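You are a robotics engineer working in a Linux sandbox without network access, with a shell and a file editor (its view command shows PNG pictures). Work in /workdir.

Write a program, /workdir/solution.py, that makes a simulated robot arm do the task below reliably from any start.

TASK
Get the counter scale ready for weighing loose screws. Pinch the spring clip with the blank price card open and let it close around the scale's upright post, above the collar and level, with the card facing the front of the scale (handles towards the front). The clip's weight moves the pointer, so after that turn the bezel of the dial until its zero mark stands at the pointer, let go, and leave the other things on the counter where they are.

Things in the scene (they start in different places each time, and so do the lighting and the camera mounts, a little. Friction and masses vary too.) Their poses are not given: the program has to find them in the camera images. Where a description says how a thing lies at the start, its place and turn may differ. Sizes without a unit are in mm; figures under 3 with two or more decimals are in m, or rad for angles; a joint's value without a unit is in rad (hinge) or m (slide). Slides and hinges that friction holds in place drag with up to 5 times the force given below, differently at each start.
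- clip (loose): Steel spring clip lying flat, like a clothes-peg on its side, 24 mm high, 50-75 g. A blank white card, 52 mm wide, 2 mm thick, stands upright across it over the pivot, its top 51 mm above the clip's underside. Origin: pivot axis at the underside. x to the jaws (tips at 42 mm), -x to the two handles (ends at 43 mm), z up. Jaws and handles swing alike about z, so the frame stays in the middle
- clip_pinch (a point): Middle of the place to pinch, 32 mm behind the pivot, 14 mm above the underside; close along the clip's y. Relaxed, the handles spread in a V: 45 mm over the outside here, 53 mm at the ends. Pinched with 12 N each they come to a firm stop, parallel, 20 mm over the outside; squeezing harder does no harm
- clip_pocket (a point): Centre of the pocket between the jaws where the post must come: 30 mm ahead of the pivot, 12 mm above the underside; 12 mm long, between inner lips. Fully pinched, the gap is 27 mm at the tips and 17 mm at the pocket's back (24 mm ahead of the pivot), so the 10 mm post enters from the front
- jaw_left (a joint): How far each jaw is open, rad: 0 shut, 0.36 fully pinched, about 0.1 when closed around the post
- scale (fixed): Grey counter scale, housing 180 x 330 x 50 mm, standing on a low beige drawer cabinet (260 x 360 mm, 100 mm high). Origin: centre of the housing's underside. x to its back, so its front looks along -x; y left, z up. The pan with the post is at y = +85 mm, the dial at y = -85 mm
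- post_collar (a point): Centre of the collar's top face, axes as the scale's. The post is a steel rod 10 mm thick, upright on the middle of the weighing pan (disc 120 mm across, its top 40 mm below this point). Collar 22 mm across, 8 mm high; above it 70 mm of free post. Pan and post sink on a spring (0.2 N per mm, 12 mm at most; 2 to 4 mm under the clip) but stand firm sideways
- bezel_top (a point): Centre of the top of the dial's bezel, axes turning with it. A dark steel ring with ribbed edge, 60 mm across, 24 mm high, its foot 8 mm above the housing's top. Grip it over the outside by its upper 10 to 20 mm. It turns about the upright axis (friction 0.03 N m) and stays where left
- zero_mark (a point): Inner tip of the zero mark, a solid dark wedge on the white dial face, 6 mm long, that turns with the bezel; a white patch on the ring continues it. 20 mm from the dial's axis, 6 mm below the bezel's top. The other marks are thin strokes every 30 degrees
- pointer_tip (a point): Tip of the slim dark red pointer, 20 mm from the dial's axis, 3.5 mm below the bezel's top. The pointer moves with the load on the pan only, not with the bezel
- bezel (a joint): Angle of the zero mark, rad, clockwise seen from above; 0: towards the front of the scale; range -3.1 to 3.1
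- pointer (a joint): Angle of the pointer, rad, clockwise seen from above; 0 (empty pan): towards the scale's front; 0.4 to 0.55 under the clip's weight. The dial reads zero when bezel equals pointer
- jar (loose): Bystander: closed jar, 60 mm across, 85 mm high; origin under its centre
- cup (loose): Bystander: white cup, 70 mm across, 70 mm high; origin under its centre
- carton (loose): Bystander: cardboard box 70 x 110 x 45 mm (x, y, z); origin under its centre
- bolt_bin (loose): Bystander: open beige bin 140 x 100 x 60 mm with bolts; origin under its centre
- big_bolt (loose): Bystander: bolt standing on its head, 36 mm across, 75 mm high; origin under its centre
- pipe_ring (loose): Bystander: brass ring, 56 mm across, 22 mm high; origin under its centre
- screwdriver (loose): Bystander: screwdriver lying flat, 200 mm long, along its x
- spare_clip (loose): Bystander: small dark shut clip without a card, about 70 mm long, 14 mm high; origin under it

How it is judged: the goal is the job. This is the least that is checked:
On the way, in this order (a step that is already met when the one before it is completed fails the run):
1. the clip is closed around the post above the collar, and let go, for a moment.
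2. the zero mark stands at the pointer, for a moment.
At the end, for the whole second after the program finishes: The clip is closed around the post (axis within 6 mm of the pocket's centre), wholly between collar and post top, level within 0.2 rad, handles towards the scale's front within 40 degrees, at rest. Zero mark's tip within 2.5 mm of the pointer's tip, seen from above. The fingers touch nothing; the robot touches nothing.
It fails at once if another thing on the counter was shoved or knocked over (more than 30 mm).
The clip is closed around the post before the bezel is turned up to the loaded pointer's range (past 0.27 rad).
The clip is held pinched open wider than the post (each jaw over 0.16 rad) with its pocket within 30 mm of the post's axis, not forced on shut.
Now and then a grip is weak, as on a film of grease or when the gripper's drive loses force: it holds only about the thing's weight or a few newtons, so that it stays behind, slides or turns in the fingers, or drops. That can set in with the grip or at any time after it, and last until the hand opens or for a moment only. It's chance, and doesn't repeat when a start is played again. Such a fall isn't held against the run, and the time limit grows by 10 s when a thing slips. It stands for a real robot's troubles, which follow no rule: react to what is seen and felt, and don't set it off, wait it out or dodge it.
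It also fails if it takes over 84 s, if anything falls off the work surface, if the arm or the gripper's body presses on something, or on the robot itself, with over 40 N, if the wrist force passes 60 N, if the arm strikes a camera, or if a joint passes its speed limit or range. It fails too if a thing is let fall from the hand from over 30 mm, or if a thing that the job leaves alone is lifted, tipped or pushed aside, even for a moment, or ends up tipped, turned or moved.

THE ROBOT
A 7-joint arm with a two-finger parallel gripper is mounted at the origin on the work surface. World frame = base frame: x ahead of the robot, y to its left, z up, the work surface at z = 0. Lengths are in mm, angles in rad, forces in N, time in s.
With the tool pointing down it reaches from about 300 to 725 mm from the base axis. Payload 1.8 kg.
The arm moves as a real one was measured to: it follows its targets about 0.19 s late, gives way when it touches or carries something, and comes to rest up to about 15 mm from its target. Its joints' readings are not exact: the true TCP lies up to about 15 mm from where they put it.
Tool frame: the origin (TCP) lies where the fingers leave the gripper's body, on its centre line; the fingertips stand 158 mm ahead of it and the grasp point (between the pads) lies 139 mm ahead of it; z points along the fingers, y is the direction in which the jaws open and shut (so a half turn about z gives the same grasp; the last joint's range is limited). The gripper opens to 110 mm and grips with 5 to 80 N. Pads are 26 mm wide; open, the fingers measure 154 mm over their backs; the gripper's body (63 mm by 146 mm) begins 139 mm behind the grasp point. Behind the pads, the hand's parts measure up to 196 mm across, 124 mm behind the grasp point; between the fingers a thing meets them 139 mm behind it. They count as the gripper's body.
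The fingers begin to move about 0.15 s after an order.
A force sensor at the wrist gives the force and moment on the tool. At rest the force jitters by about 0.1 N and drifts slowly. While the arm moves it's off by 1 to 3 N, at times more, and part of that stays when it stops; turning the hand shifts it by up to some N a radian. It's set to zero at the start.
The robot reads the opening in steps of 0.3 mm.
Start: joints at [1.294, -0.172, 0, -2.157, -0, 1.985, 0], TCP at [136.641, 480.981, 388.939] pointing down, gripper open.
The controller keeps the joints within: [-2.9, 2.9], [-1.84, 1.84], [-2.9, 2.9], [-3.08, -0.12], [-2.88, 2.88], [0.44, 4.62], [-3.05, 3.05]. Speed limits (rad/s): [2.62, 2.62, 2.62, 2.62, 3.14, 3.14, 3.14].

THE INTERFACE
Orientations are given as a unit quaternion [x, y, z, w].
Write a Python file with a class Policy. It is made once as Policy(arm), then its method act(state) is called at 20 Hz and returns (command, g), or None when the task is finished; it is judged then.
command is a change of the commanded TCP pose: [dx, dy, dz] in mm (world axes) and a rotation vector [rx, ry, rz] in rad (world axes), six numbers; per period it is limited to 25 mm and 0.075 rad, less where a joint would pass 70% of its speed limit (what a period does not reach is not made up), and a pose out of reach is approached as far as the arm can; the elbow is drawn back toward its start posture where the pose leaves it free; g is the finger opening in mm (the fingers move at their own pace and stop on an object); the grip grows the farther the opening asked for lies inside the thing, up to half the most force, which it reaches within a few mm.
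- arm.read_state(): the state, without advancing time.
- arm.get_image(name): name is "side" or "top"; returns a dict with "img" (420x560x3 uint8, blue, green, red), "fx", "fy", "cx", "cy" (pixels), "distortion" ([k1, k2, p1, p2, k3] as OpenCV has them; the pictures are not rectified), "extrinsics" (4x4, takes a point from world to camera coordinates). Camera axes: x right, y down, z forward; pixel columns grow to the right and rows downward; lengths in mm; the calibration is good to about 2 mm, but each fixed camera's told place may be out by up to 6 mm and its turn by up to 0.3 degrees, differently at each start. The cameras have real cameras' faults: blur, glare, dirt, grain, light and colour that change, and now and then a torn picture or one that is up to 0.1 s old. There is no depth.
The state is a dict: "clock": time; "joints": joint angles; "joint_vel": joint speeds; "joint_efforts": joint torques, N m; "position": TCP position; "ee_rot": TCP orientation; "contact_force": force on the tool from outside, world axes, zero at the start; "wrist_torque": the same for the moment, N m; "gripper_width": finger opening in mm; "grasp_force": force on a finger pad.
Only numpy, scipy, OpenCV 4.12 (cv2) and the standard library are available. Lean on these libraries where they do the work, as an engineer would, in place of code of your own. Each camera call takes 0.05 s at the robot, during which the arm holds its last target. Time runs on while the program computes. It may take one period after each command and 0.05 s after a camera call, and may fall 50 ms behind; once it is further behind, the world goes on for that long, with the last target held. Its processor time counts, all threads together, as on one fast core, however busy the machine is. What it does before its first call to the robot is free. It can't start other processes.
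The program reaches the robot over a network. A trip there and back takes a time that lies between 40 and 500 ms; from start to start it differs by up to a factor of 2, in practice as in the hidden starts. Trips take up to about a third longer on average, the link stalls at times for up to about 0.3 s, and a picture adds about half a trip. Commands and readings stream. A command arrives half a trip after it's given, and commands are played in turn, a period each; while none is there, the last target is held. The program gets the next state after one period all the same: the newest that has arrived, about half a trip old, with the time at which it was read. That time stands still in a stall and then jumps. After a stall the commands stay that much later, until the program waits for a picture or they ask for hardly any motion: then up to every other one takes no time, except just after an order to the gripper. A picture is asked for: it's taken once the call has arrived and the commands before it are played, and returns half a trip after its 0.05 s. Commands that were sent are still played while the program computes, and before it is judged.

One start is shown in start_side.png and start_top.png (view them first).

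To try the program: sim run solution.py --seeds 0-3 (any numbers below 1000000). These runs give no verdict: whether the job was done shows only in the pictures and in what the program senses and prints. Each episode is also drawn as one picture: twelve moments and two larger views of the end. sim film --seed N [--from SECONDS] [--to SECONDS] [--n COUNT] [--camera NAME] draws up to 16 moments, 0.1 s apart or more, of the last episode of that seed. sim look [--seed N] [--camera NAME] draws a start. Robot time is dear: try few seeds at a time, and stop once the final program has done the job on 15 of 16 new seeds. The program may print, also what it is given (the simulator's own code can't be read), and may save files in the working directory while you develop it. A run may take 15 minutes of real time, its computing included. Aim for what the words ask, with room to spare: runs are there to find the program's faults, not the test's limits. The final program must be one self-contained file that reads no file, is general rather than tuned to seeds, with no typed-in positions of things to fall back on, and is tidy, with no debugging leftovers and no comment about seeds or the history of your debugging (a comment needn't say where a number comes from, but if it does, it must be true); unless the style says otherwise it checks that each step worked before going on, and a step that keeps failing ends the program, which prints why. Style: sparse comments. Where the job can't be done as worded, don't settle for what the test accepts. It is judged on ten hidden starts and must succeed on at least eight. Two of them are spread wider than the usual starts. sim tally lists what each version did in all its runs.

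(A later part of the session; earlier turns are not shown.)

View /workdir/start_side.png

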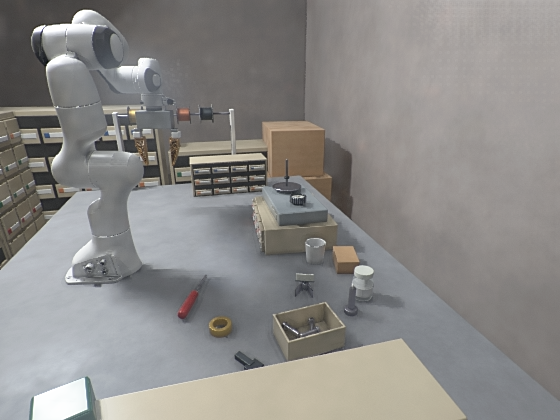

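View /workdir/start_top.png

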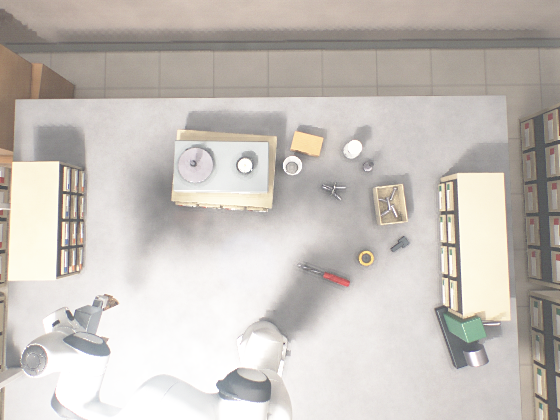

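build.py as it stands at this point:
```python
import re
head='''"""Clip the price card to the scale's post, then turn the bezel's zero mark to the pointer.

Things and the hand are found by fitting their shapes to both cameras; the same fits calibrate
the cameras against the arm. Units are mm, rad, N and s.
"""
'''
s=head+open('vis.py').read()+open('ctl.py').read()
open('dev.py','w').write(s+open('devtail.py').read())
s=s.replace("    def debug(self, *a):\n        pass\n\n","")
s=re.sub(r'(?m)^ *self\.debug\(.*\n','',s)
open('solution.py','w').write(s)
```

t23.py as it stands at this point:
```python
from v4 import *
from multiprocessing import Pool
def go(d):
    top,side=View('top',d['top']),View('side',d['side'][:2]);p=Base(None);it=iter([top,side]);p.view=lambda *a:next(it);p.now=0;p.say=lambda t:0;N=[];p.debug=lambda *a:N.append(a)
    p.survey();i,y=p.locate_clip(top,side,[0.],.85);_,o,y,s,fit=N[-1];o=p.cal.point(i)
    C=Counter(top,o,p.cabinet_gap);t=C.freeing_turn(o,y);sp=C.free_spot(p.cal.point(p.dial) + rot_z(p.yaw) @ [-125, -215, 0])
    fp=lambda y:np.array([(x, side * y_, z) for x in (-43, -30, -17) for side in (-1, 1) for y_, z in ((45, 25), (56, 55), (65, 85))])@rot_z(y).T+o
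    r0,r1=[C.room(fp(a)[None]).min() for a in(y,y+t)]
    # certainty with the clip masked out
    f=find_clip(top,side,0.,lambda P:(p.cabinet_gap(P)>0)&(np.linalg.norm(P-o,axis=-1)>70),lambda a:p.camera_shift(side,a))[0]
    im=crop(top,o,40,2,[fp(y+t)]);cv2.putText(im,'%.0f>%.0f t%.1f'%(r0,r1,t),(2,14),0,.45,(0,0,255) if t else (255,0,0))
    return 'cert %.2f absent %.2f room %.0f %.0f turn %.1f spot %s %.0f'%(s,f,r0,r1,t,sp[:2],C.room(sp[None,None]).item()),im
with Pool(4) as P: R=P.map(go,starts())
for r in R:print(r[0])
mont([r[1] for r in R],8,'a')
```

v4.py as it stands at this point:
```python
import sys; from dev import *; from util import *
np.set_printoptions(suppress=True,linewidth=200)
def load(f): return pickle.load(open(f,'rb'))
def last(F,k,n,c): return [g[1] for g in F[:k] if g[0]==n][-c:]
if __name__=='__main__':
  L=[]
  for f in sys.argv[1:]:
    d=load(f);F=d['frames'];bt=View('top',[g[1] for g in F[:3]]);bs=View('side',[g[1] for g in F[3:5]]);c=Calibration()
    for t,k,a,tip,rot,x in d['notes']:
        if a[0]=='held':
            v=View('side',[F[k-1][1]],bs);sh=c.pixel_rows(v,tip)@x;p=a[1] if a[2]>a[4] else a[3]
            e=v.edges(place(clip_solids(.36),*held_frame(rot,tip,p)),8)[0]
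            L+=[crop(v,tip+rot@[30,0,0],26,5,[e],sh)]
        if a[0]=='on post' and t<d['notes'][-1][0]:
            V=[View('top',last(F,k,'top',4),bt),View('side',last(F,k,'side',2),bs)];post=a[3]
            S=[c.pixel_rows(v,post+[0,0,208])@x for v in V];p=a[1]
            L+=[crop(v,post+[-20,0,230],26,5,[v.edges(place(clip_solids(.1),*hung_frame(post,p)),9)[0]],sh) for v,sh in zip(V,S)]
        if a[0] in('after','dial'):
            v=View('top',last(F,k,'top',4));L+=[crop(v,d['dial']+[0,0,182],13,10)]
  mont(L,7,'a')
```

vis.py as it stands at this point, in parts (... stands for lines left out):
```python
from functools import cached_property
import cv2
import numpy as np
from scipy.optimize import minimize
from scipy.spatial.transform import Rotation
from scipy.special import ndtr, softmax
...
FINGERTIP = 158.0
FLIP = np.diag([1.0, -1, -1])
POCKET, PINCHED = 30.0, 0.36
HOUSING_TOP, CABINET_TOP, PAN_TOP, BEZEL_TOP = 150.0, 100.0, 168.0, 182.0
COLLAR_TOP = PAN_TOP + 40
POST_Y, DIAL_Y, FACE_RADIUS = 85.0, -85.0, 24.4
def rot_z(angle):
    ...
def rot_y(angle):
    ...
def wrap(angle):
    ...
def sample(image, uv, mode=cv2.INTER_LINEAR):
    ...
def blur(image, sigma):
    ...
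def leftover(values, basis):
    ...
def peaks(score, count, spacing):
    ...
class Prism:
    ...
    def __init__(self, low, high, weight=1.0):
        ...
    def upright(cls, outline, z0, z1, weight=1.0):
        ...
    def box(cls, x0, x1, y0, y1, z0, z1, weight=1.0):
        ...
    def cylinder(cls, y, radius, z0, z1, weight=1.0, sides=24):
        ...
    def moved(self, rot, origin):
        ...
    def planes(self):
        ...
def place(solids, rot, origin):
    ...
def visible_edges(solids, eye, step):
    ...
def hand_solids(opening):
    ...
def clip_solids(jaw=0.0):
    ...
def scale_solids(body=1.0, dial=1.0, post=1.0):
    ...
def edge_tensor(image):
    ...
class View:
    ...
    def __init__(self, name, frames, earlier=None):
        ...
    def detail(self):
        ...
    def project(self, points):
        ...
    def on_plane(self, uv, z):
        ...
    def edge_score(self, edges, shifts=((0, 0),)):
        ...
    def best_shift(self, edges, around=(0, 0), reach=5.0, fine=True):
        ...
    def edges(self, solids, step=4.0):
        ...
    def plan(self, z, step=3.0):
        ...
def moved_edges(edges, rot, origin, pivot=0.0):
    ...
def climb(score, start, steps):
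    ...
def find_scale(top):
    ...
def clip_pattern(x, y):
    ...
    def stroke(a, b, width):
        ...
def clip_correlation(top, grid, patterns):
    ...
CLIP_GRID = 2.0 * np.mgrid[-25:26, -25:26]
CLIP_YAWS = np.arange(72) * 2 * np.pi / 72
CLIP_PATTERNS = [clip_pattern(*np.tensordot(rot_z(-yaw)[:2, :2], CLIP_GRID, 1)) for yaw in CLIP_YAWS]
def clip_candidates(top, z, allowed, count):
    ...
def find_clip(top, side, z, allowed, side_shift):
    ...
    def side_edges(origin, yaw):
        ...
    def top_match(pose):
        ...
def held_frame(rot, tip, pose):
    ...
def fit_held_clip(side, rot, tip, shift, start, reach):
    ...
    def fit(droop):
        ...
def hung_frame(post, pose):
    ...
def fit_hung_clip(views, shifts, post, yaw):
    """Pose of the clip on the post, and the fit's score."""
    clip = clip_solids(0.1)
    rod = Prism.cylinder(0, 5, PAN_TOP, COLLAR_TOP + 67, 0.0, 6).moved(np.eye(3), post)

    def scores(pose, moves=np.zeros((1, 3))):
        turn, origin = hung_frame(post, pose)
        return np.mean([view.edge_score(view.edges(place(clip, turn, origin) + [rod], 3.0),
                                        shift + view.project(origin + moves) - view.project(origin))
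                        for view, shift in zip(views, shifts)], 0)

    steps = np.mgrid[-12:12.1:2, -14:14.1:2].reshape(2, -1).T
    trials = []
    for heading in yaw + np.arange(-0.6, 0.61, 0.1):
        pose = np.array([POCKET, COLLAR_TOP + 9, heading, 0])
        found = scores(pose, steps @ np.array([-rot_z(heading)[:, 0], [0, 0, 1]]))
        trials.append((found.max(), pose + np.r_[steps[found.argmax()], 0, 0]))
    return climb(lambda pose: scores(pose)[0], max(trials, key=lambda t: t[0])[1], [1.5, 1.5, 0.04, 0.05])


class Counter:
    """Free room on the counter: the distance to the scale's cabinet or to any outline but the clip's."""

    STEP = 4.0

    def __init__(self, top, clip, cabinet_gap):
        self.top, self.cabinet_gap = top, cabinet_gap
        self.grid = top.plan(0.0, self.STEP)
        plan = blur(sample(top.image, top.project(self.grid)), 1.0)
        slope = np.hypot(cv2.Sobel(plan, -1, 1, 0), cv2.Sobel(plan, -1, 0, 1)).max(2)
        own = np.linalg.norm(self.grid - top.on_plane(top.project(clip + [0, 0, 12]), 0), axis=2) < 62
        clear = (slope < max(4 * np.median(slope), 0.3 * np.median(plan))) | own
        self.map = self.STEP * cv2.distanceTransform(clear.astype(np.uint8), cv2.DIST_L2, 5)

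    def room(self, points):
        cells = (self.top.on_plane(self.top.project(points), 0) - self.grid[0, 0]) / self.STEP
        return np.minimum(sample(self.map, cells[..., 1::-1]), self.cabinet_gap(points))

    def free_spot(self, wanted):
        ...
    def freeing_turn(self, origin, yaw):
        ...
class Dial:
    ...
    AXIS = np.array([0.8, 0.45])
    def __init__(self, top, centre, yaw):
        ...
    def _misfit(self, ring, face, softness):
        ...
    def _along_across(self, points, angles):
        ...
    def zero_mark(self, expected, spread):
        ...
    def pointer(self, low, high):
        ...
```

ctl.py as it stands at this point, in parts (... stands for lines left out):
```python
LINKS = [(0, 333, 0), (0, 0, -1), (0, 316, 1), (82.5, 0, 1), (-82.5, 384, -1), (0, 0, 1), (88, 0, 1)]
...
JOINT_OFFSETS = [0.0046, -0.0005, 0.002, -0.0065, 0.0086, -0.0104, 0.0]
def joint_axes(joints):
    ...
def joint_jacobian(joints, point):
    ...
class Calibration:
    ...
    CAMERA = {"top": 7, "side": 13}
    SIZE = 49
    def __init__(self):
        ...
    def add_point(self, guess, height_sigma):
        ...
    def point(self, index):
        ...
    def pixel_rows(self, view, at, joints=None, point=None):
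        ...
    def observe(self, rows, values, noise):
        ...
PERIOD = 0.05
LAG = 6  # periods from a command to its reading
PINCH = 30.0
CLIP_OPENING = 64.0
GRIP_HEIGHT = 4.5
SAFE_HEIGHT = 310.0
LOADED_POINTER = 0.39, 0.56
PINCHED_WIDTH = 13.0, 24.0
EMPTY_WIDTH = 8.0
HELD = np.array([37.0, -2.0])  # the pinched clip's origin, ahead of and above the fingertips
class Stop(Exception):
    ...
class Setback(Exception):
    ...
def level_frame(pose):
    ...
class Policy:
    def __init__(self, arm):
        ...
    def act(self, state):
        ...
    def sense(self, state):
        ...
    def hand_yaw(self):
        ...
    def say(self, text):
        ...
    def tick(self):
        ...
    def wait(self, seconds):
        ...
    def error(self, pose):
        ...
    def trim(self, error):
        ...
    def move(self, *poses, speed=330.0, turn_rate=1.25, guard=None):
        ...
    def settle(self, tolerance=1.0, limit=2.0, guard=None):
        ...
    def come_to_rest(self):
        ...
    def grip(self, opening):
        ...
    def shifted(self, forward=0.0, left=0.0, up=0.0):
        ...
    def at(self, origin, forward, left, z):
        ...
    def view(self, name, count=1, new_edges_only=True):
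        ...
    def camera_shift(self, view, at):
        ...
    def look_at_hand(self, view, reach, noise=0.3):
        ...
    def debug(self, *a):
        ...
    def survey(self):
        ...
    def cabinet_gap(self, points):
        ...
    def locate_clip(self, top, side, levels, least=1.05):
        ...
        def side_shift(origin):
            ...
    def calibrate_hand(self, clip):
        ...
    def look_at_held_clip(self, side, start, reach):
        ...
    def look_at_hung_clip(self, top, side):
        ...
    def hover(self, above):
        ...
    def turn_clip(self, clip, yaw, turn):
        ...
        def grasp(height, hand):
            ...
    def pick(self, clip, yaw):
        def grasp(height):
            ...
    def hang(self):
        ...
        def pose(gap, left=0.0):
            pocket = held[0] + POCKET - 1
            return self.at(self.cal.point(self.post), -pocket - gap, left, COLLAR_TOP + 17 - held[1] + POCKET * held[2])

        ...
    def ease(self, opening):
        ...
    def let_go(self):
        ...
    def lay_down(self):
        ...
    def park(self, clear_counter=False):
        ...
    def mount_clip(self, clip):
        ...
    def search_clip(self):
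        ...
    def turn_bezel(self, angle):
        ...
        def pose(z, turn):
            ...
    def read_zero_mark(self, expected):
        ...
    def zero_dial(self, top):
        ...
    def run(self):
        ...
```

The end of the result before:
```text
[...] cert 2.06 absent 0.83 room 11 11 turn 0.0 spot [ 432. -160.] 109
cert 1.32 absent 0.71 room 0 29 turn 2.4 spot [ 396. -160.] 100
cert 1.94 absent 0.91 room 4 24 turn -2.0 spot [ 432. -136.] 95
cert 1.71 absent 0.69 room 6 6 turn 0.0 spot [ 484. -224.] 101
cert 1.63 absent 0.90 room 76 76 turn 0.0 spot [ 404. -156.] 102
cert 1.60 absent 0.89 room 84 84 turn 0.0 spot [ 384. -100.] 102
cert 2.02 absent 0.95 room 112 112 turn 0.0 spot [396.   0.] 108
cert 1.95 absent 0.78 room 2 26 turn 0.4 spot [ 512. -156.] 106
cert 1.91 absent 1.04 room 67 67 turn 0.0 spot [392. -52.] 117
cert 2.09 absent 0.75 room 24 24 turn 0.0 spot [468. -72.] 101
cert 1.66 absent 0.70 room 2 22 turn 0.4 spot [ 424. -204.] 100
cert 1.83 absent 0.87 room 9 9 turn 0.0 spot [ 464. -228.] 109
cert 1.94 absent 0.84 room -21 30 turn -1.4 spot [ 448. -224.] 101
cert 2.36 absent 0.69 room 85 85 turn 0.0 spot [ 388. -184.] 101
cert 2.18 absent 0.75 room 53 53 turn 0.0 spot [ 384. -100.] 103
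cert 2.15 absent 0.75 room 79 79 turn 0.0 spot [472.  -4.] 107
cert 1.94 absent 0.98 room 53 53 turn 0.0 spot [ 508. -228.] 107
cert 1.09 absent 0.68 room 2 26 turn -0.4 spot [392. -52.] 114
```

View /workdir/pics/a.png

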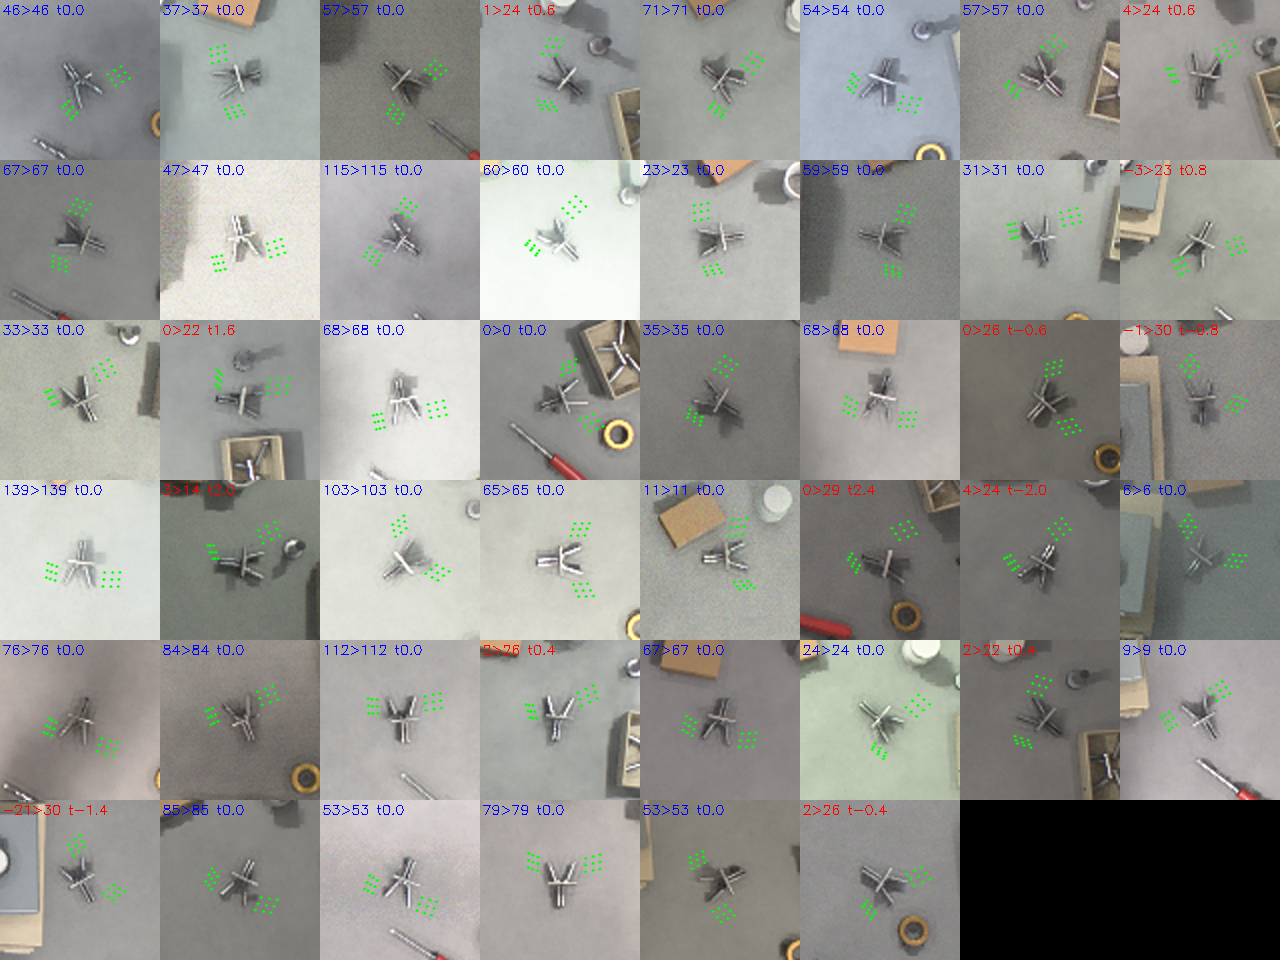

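```bash
cd /workdir && python3 - <<'E'
v=open('vis.py').read();c=open('ctl.py').read()
v=v.replace('''        self.map = self.STEP * cv2.distanceTransform(clear.astype(np.uint8), cv2.DIST_L2, 5)
''','''        regions = cv2.connectedComponents(clear.astype(np.uint8), connectivity=4)[1]
        clear = regions == np.bincount(regions[clear]).argmax()
        self.map = self.STEP * cv2.distanceTransform((clear | own).astype(np.uint8), cv2.DIST_L2, 5)
''')
v=v.replace('''        cells = (self.top.on_plane(self.top.project(points), 0) - self.grid[0, 0]) / self.STEP
        return np.minimum(sample(self.map, cells[..., 1::-1]), self.cabinet_gap(points))
''','''        # an upright thing that reaches a point covers both it and the counter under it in the picture
        rooms = [sample(self.map, (at - self.grid[0, 0])[..., 1::-1] / self.STEP)
                 for at in (points, self.top.on_plane(self.top.project(points), 0))]
        return np.minimum(np.maximum(*rooms), self.cabinet_gap(points))
''')
open('vis.py','w').write(v)
c=c.replace("pocket = held[0] + POCKET - 1","pocket = held[0] + POCKET - 2.5")
open('ctl.py','w').write(c)
E
python3 build.py; python3 t23.py | awk '{print $6,$7,$9,$NF}' | paste - - - - ; sim run dev.py --seeds 206,202
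```

View /workdir/pics/a.png

```text
46 46 0.0 101	48 48 0.0 100	59 59 0.0 100	18 18 0.0 101
86 86 0.0 103	57 57 0.0 100	71 71 0.0 105	18 18 0.0 100
67 67 0.0 100	47 47 0.0 101	118 118 0.0 100	78 78 0.0 109
36 36 0.0 101	69 69 0.0 100	45 45 0.0 108	-3 23 0.8 106
51 51 0.0 106	0 27 1.6 101	68 68 0.0 107	2 14 2.4 105
42 42 0.0 102	72 72 0.0 104	4 27 -0.6 100	-1 30 -0.8 100
145 145 0.0 100	3 17 2.0 104	109 109 0.0 101	78 78 0.0 109
12 12 0.0 109	1 31 1.8 100	4 24 -2.0 95	14 14 0.0 101
90 90 0.0 102	100 100 0.0 102	124 124 0.0 108	6 6 0.0 106
78 78 0.0 117	42 42 0.0 101	19 19 0.0 100	9 9 0.0 109
-21 30 -1.4 101	97 97 0.0 101	53 53 0.0 103	85 85 0.0 107
53 53 0.0 107	5 5 0.0 114		
seed 206: ran (59.28 s, 2.2 s of it while the program computed)
  peaks (forces smoothed over 0.04 s; joint_speed as a share of its limit): {'wrist_N': 7.76, 'joint_speed': 0.4}
  printed:
      0.9 s  scale at [544.  75.], yaw -0.01
      0.9 clip [515.13, -173.01, 0.0] 3.614 2.005 0.855
      0.9 s  clip at [ 515. -173.    0.], yaw -2.67
      4.1 hand top [0.15, -1.0] 0.713
      4.3 hand side [-1.0, -0.45] 0.674
      6.5 hand top [-0.7, -0.15] 0.8
      6.7 hand side [0.0, 0.15] 0.559
      6.7 s  no room at the handles: turning the clip by -1.4
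      9.3 hand side [-1.1, 0.3] 0.581
     13.9 card 0.544 8.308 [5.39, -2.56, -5.78, -0.0, -0.0, 0.0] [0.47, 0.26, -0.08]
     16.6 card turned 0.544 8.472 [0.14, 0.2, -4.55, 0.0, 0.0, 0.02] [0.15, 0.13, 3.28]
     23.6 hand side [-0.55, -0.15] 0.73
     26.1 above [0.04, 1.09, 0.37, 0.0, -0.0, 0.0]
     28.9 down [0.79, 0.12, 1.01, 0.0, 0.0, -0.0] [0.06, -0.24, -0.08]
     29.5 grip 16.592 39.454 [-0.31, 0.09, 0.56]
     33.7 hand side [0.15, 0.3] 0.632
     33.7 held [37.75, 0.25, 0.0] 0.608 [34.75, 1.75, 0.2] 0.329
     38.0 hand side [-0.15, 0.55] 0.487
     38.0 held [37.0, 0.25, 0.0] 0.219 [34.75, -1.25, 0.9] 0.117
     38.0 pre [-0.25, -0.69, -0.18, -0.0, 0.0, 0.0] [0.36, 0.19, -0.25]
     40.2 in [0.29, -0.99, 0.36, -0.0, -0.0, -0.0] [0.06, 0.24, -0.56]
     40.4 held [34.75, 1.75, 0.05] 0.222 [40.0, -1.25, 0.7] 0.133
     41.9 eased 46.512 0.069
     42.4 released [-0.41, 0.01, -0.92, 0.0, 0.0, -0.0] [0.15, 0.15, -0.02]
     45.3 on post [33.18, 214.44, -0.01, 0.02] 0.44 [545.7, 158.95, -0.17] -0.006
     45.3 s  clip on the post: pivot 33.2 mm from it, underside at 214 mm, turned -0.01, drooping 0.02
     45.3 dial 0.419 0.418 [[-0.07, 14.33], [-0.07, 15.03]]
     45.3 s  pointer at 0.419, zero mark at -0.068
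     48.6 hand side [0.0, -0.15] 0.727
     50.9 bezel [2.06, -0.29, 1.47, -0.0, 0.0, -0.0] [0.29, 0.33, 0.47]
     51.4 bezel grip 56.848 39.993 [1.15, 2.51, 1.45, -0.0, 0.0, 0.0] [-2.06, -0.99, 1.84]
     53.3 turned 0.479 56.848 [1.14, 1.55, 1.46, -0.0, 0.0, -0.01] [-2.7, -0.45, 2.79]
     57.1 after [0.4, 15.46] 0.411
     57.1 s  zero mark expected at 0.411, seen at 0.399
     57.5 on post [35.02, 211.24, -0.02, 0.08] 0.429 [545.7, 158.93, -0.17] -0.009
     57.5 s  done
    runs/r227593_1179.pkl [ 0.0043 -0.0003  0.0019 -0.0065  0.0082 -0.0105  0.    ]
seed 202: ran (47.58 s, 1.94 s of it while the program computed)
  peaks (forces smoothed over 0.04 s; joint_speed as a share of its limit): {'wrist_N': 6.08, 'joint_speed': 0.41}
  printed:
      0.9 s  scale at [656. 189.], yaw 0.09
      0.9 clip [584.96, -305.68, 0.0] 5.494 1.844 0.832
      0.9 s  clip at [ 585. -306.    0.], yaw -0.79
      4.8 hand top [0.3, -1.0] 0.619
      5.0 hand side [0.15, 0.0] 0.751
      8.4 hand top [0.0, -0.3] 0.63
      8.6 hand side [-0.15, 0.4] 0.68
     11.6 hand side [-0.55, -0.45] 0.707
     14.7 above [-0.82, 0.39, 0.81, 0.0, 0.0, 0.0]
     17.3 down [0.62, -0.27, -0.44, 0.0, -0.0, -0.0] [0.65, -0.68, 0.06]
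     17.8 grip 16.32 39.934 [0.57, -0.68, 0.13]
     20.7 hand side [-0.15, -0.15] 0.602
     20.7 held [35.5, 1.75, 0.1] 0.683 [33.25, 4.0, 0.2] 0.515
     25.4 hand side [-0.3, 0.15] 0.412
     25.4 held [34.0, 1.75, 0.1] 0.609 [34.75, 3.25, 0.2] 0.493
     25.4 pre [-0.58, 1.01, -1.0, 0.01, 0.0, 0.01] [0.48, 0.0, -0.6]
     27.7 in [0.5, -1.02, 0.13, -0.0, -0.0, -0.0] [0.29, -0.05, -0.77]
     27.9 held [34.75, 0.25, 0.1] 0.645 [32.5, 3.25, 0.2] 0.562
     29.4 eased 46.512 0.0
     29.9 released [-0.53, -0.98, -1.11, -0.0, -0.0, -0.0] [0.4, 0.01, -0.01]
     32.8 on post [35.7, 207.43, 0.04, 0.03] 0.53 [646.72, 276.18, -0.03] -0.054
     32.8 s  clip on the post: pivot 35.7 mm from it, underside at 207 mm, turned -0.05, drooping 0.03
     32.8 dial 0.49 0.49 [[-0.45, 14.33], [-0.44, 16.69]]
     32.8 s  pointer at 0.490, zero mark at -0.442
     37.1 hand side [0.0, 0.15] 0.592
     39.3 bezel [2.28, 0.18, 1.04, -0.0, 0.0, 0.0] [0.18, -0.09, -0.12]
     39.8 bezel grip 57.12 39.997 [0.07, 2.24, 0.26, 0.0, 0.01, 0.0] [-2.62, -0.72, 2.5]
     42.0 turned 0.925 57.12 [0.22, 1.39, 0.16, 0.01, 0.01, -0.01] [-0.83, 0.57, 0.1]
     45.5 after [0.46, 15.88] 0.483
     45.5 s  zero mark expected at 0.483, seen at 0.462
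     45.9 on post [35.67, 207.84, 0.04, 0.02] 0.525 [646.72, 276.19, -0.02] -0.046
     45.9 s  done
    runs/r227581_1180.pkl [ 0.0044 -0.0006  0.0018 -0.0064  0.0087 -0.011  -0.    ]
seed 202 drawn, picture: /workdir/pics/film_86_202.png
seed 206 drawn, picture: /workdir/pics/film_86_206.png
2 run
```

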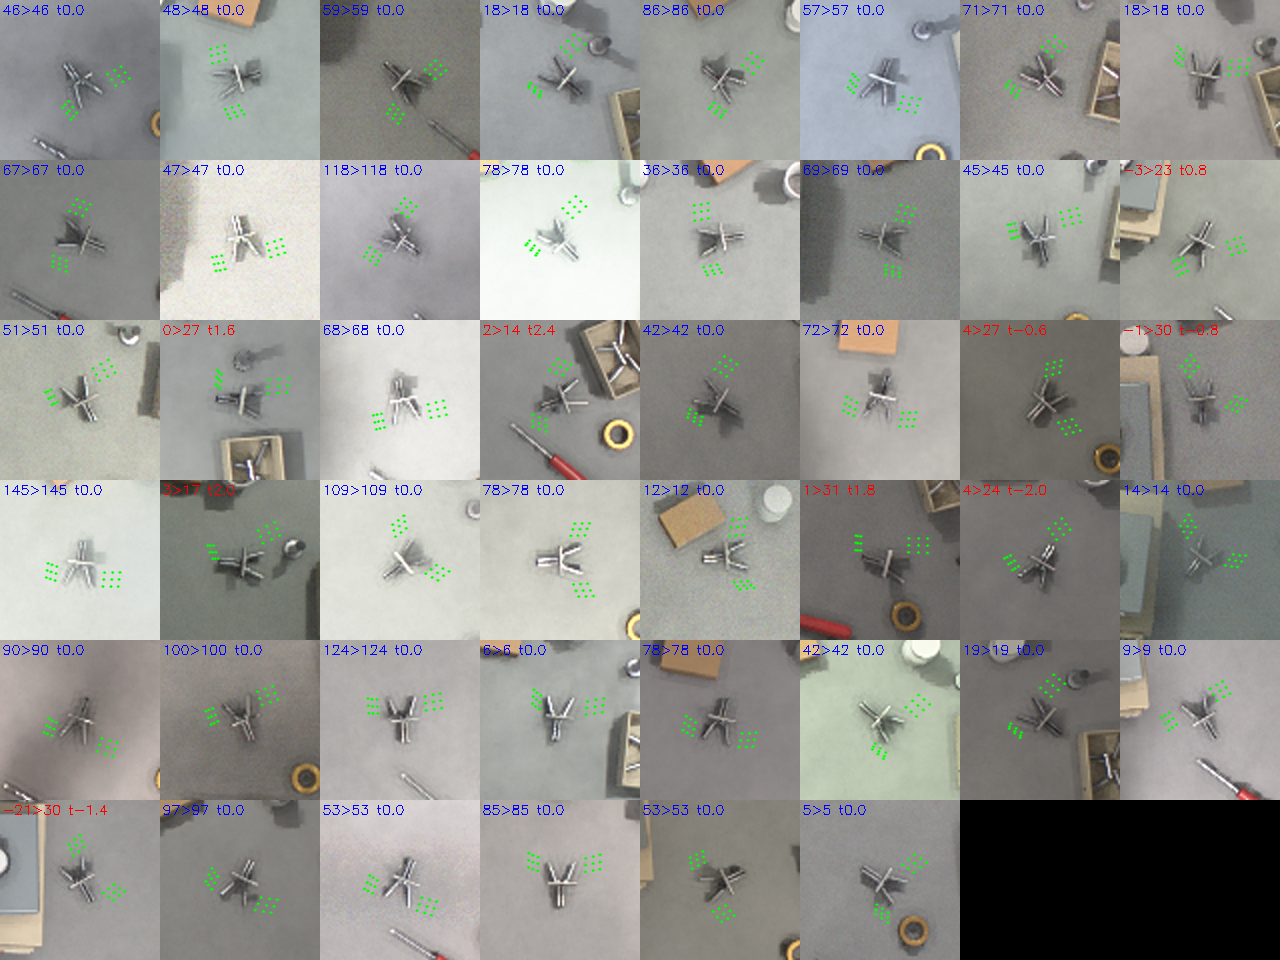

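```bash
cd /workdir && cat > t24.py <<'E'
from v4 import *
L=[]
for f in sys.argv[1:]:
    d=load(f);F=d['frames'];c=Calibration()
    t,k,a,tip,rot,x=[n for n in d['notes'] if n[2][0]=='on post'][0]
    V=[View('top',last(F,k,'top',4)),View('side',last(F,k,'side',2))];post=a[3]
    S=[c.pixel_rows(v,post+[0,0,208])@x for v in V];p=a[1]
    rod=Prism.cylinder(0,5,PAN_TOP,COLLAR_TOP+67,1,12).moved(np.eye(3),post)
    for v,sh in zip(V,S):
        L+=[crop(v,post+[-20,0,230],22,9,[],sh),crop(v,post+[-20,0,230],22,9,[v.edges(place(clip_solids(.1),*hung_frame(post,p))+[rod],5)[0]],sh)]
mont(L,4,'a')
E
python3 t24.py runs/r227581_1180.pkl runs/r227593_1179.pkl; python3 - <<'E'
from v4 import *
import glob
for f in sorted(glob.glob('runs/*.pkl'))[-40:]:
    d=load(f);N=d['notes']
    P=[n[2][1].round(2) for n in N if n[2][0]=='on post' and n[2][2]>.15]
    H=[n[2][1].round(2) for n in N if n[2][0]=='held']
    if P: print(f[5:12],'post',d['dial'][:2].round(),[list(map(float,p[[0,1,3]].round(2))) for p in P],[float(h[0]) for h in H])
E
```

View /workdir/pics/a.png

```text
r226498 post [587. 132.] [[33.69, 209.73, 0.03], [33.66, 209.94, 0.03]] [34.75, 34.75, 37.75]
r226602 post [538.  42.] [[30.5, 211.31, -0.02], [30.61, 211.08, -0.02]] [37.0, 40.0, 38.5, 41.5, 39.25]
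r226715 post [454. 129.] [[31.05, 217.96, -0.21], [32.0, 207.57, -0.01], [32.71, 207.66, -0.01]] [36.25, 37.0, 34.75, 29.5, 31.75, 31.0]
r227581 post [664. 104.] [[35.7, 207.43, 0.03], [35.67, 207.84, 0.02]] [35.5, 34.0, 34.75]
r227593 post [543. -10.] [[33.18, 214.44, 0.02], [35.02, 211.24, 0.08]] [37.75, 37.0, 34.75]
```

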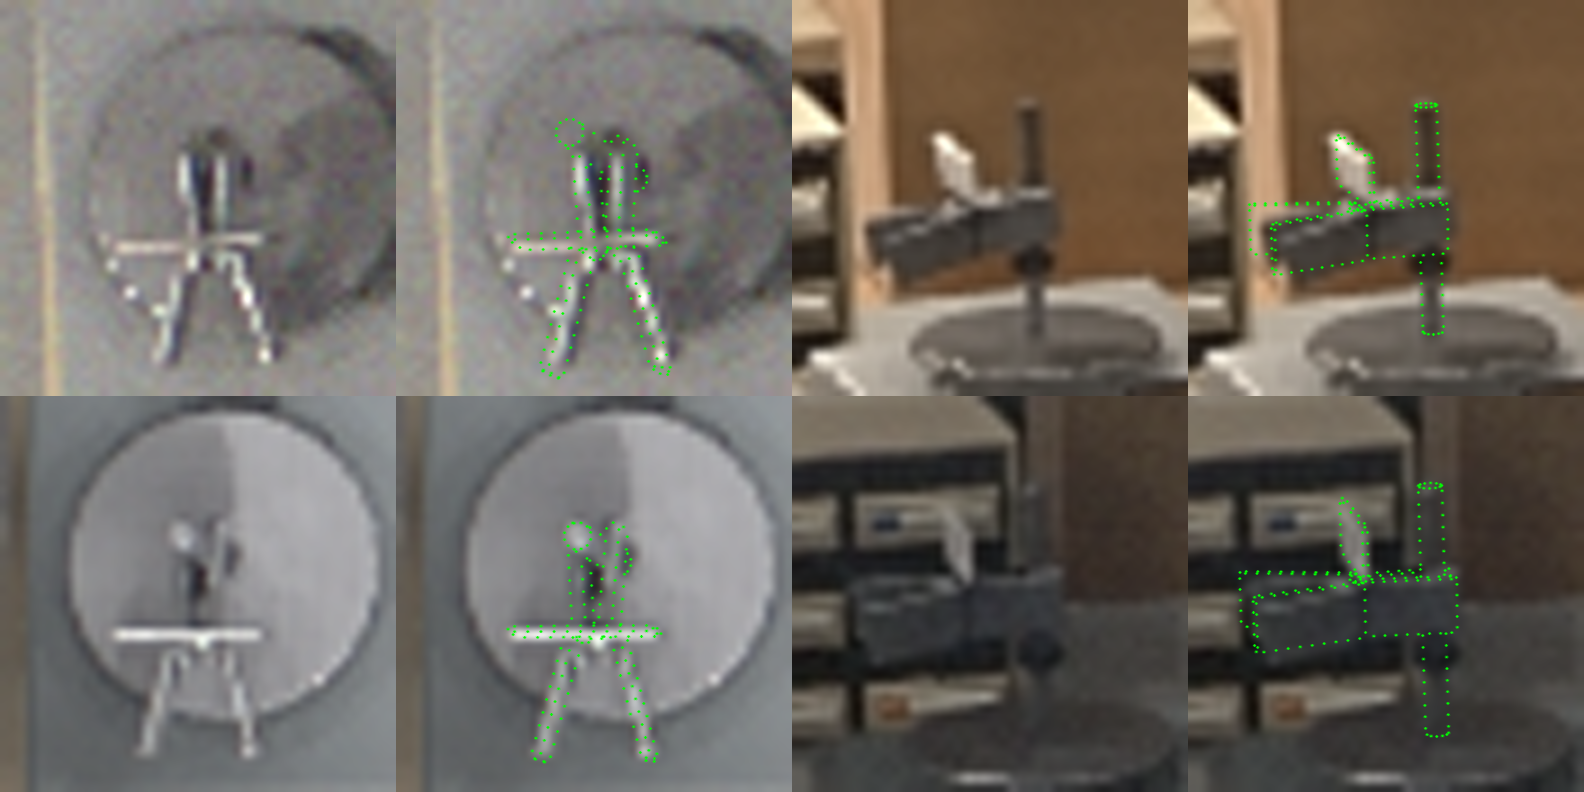

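```bash
cd /workdir && python3 - <<'E'
v=open('vis.py').read()
a=v.index("    steps = np.mgrid[-12:12.1:2");b=v.index("class Counter")
v=v[:a]+'''    def search(heading, droop):
        pose = np.array([POCKET, COLLAR_TOP + 9, heading, droop])
        found = scores(pose, steps @ np.array([-rot_z(heading)[:, 0], [0, 0, 1]]))
        return found.max(), pose + np.r_[steps[found.argmax()], 0, 0]

    steps = np.mgrid[-12:12.1:2, -14:14.1:2].reshape(2, -1).T
    heading = max((search(yaw + turn, -0.08) for turn in np.arange(-0.6, 0.61, 0.1)), key=lambda t: t[0])[1][2]
    _, start = max((search(heading, droop) for droop in np.arange(-0.35, 0.21, 0.05)), key=lambda t: t[0])
    return climb(lambda pose: scores(pose)[0], start, [1.5, 1.5, 0.04, 0.03])


'''+v[b:]
open('vis.py','w').write(v)
E
python3 build.py; ls runs old | head -80; cat > t25.py <<'E'
from v4 import *
import glob
L=[]
for f in sys.argv[1:]:
    d=load(f);F=d['frames'];c=Calibration();bt=View('top',[g[1] for g in F[:3]]);bs=View('side',[g[1] for g in F[3:5]])
    for t,k,a,tip,rot,x in [n for n in d['notes'] if n[2][0]=='on post' and n[2][2]>.15]:
        V=[View('top',last(F,k,'top',4),bt),View('side',last(F,k,'side',2),bs)];post=a[3]
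        if len(x)!=49: continue
        S=[c.pixel_rows(v,post+[0,0,208])@x for v in V]
        p,s=fit_hung_clip(V,S,post,d['yaw'])
        print(f[-18:],'%.0f'%t,'old',np.round(a[1],2),'%.2f'%a[2],'new',p.round(2),'%.2f'%s)
        v,sh=V[1],S[1]
        L+=[crop(v,post+[-25,0,230],18,7,[v.edges(place(clip_solids(.1),*hung_frame(post,p)),7)[0]],sh)]
mont(L,6,'a')
E
python3 t25.py runs/*.pkl
```

View /workdir/pics/a.png

```text
old:
r223527_11872.pkl
r223660_13708.pkl
r223669_13711.pkl
r223676_13709.pkl
r223695_13712.pkl
r223731_15775.pkl
r224017_21475.pkl
r224109_23408.pkl
r224114_23407.pkl
r224302_27187.pkl
r224419_29089.pkl
r224420_29094.pkl
r224421_29090.pkl
r224440_29088.pkl
r224492_2036.pkl
r224493_2039.pkl
r224497_2044.pkl
r224517_3720.pkl
r224849_12740.pkl
r224955_15444.pkl
r225024_17936.pkl
r225136_20015.pkl
r225267_22625.pkl
r225388_25222.pkl

runs:
r226382_28316.pkl
r226498_30189.pkl
r226602_524.pkl
r226715_3448.pkl
r227245_32016.pkl
r227581_1180.pkl
r227593_1179.pkl
/r226498_30189.pkl 57 old [ 33.69 209.73   0.12   0.03] 0.46 new [ 33.54 209.26   0.12   0.04] 0.46
/r226498_30189.pkl 70 old [ 33.66 209.94   0.13   0.03] 0.45 new [ 33.56 209.49   0.13   0.04] 0.45
ns/r226602_524.pkl 62 old [ 30.5  211.31  -0.18  -0.02] 0.27 new [ 34.16 211.85  -0.27  -0.06] 0.27
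ns/r226602_524.pkl 74 old [ 30.61 211.08  -0.2   -0.02] 0.28 new [ 30.23 217.97  -0.25  -0.17] 0.28
s/r226715_3448.pkl 31 old [ 31.05 217.96  -0.22  -0.21] 0.36 new [ 31.35 217.78  -0.22  -0.17] 0.36
s/r226715_3448.pkl 58 old [ 32.   207.57   0.07  -0.01] 0.28 new [ 30.14 218.94   0.05  -0.28] 0.35
s/r226715_3448.pkl 72 old [ 32.71 207.66   0.07  -0.01] 0.28 new [ 30.33 219.69   0.05  -0.29] 0.35
s/r227581_1180.pkl 33 old [ 35.7  207.43   0.04   0.03] 0.53 new [ 29.74 210.49   0.03  -0.12] 0.55
s/r227581_1180.pkl 46 old [ 35.67 207.84   0.04   0.02] 0.53 new [ 30.26 211.     0.02  -0.12] 0.55
s/r227593_1179.pkl 45 old [ 33.18 214.44  -0.01   0.02] 0.44 new [ 34.09 211.91  -0.02   0.06] 0.45
s/r227593_1179.pkl 58 old [ 35.02 211.24  -0.02   0.08] 0.43 new [ 35.27 210.86  -0.01   0.08] 0.43
```

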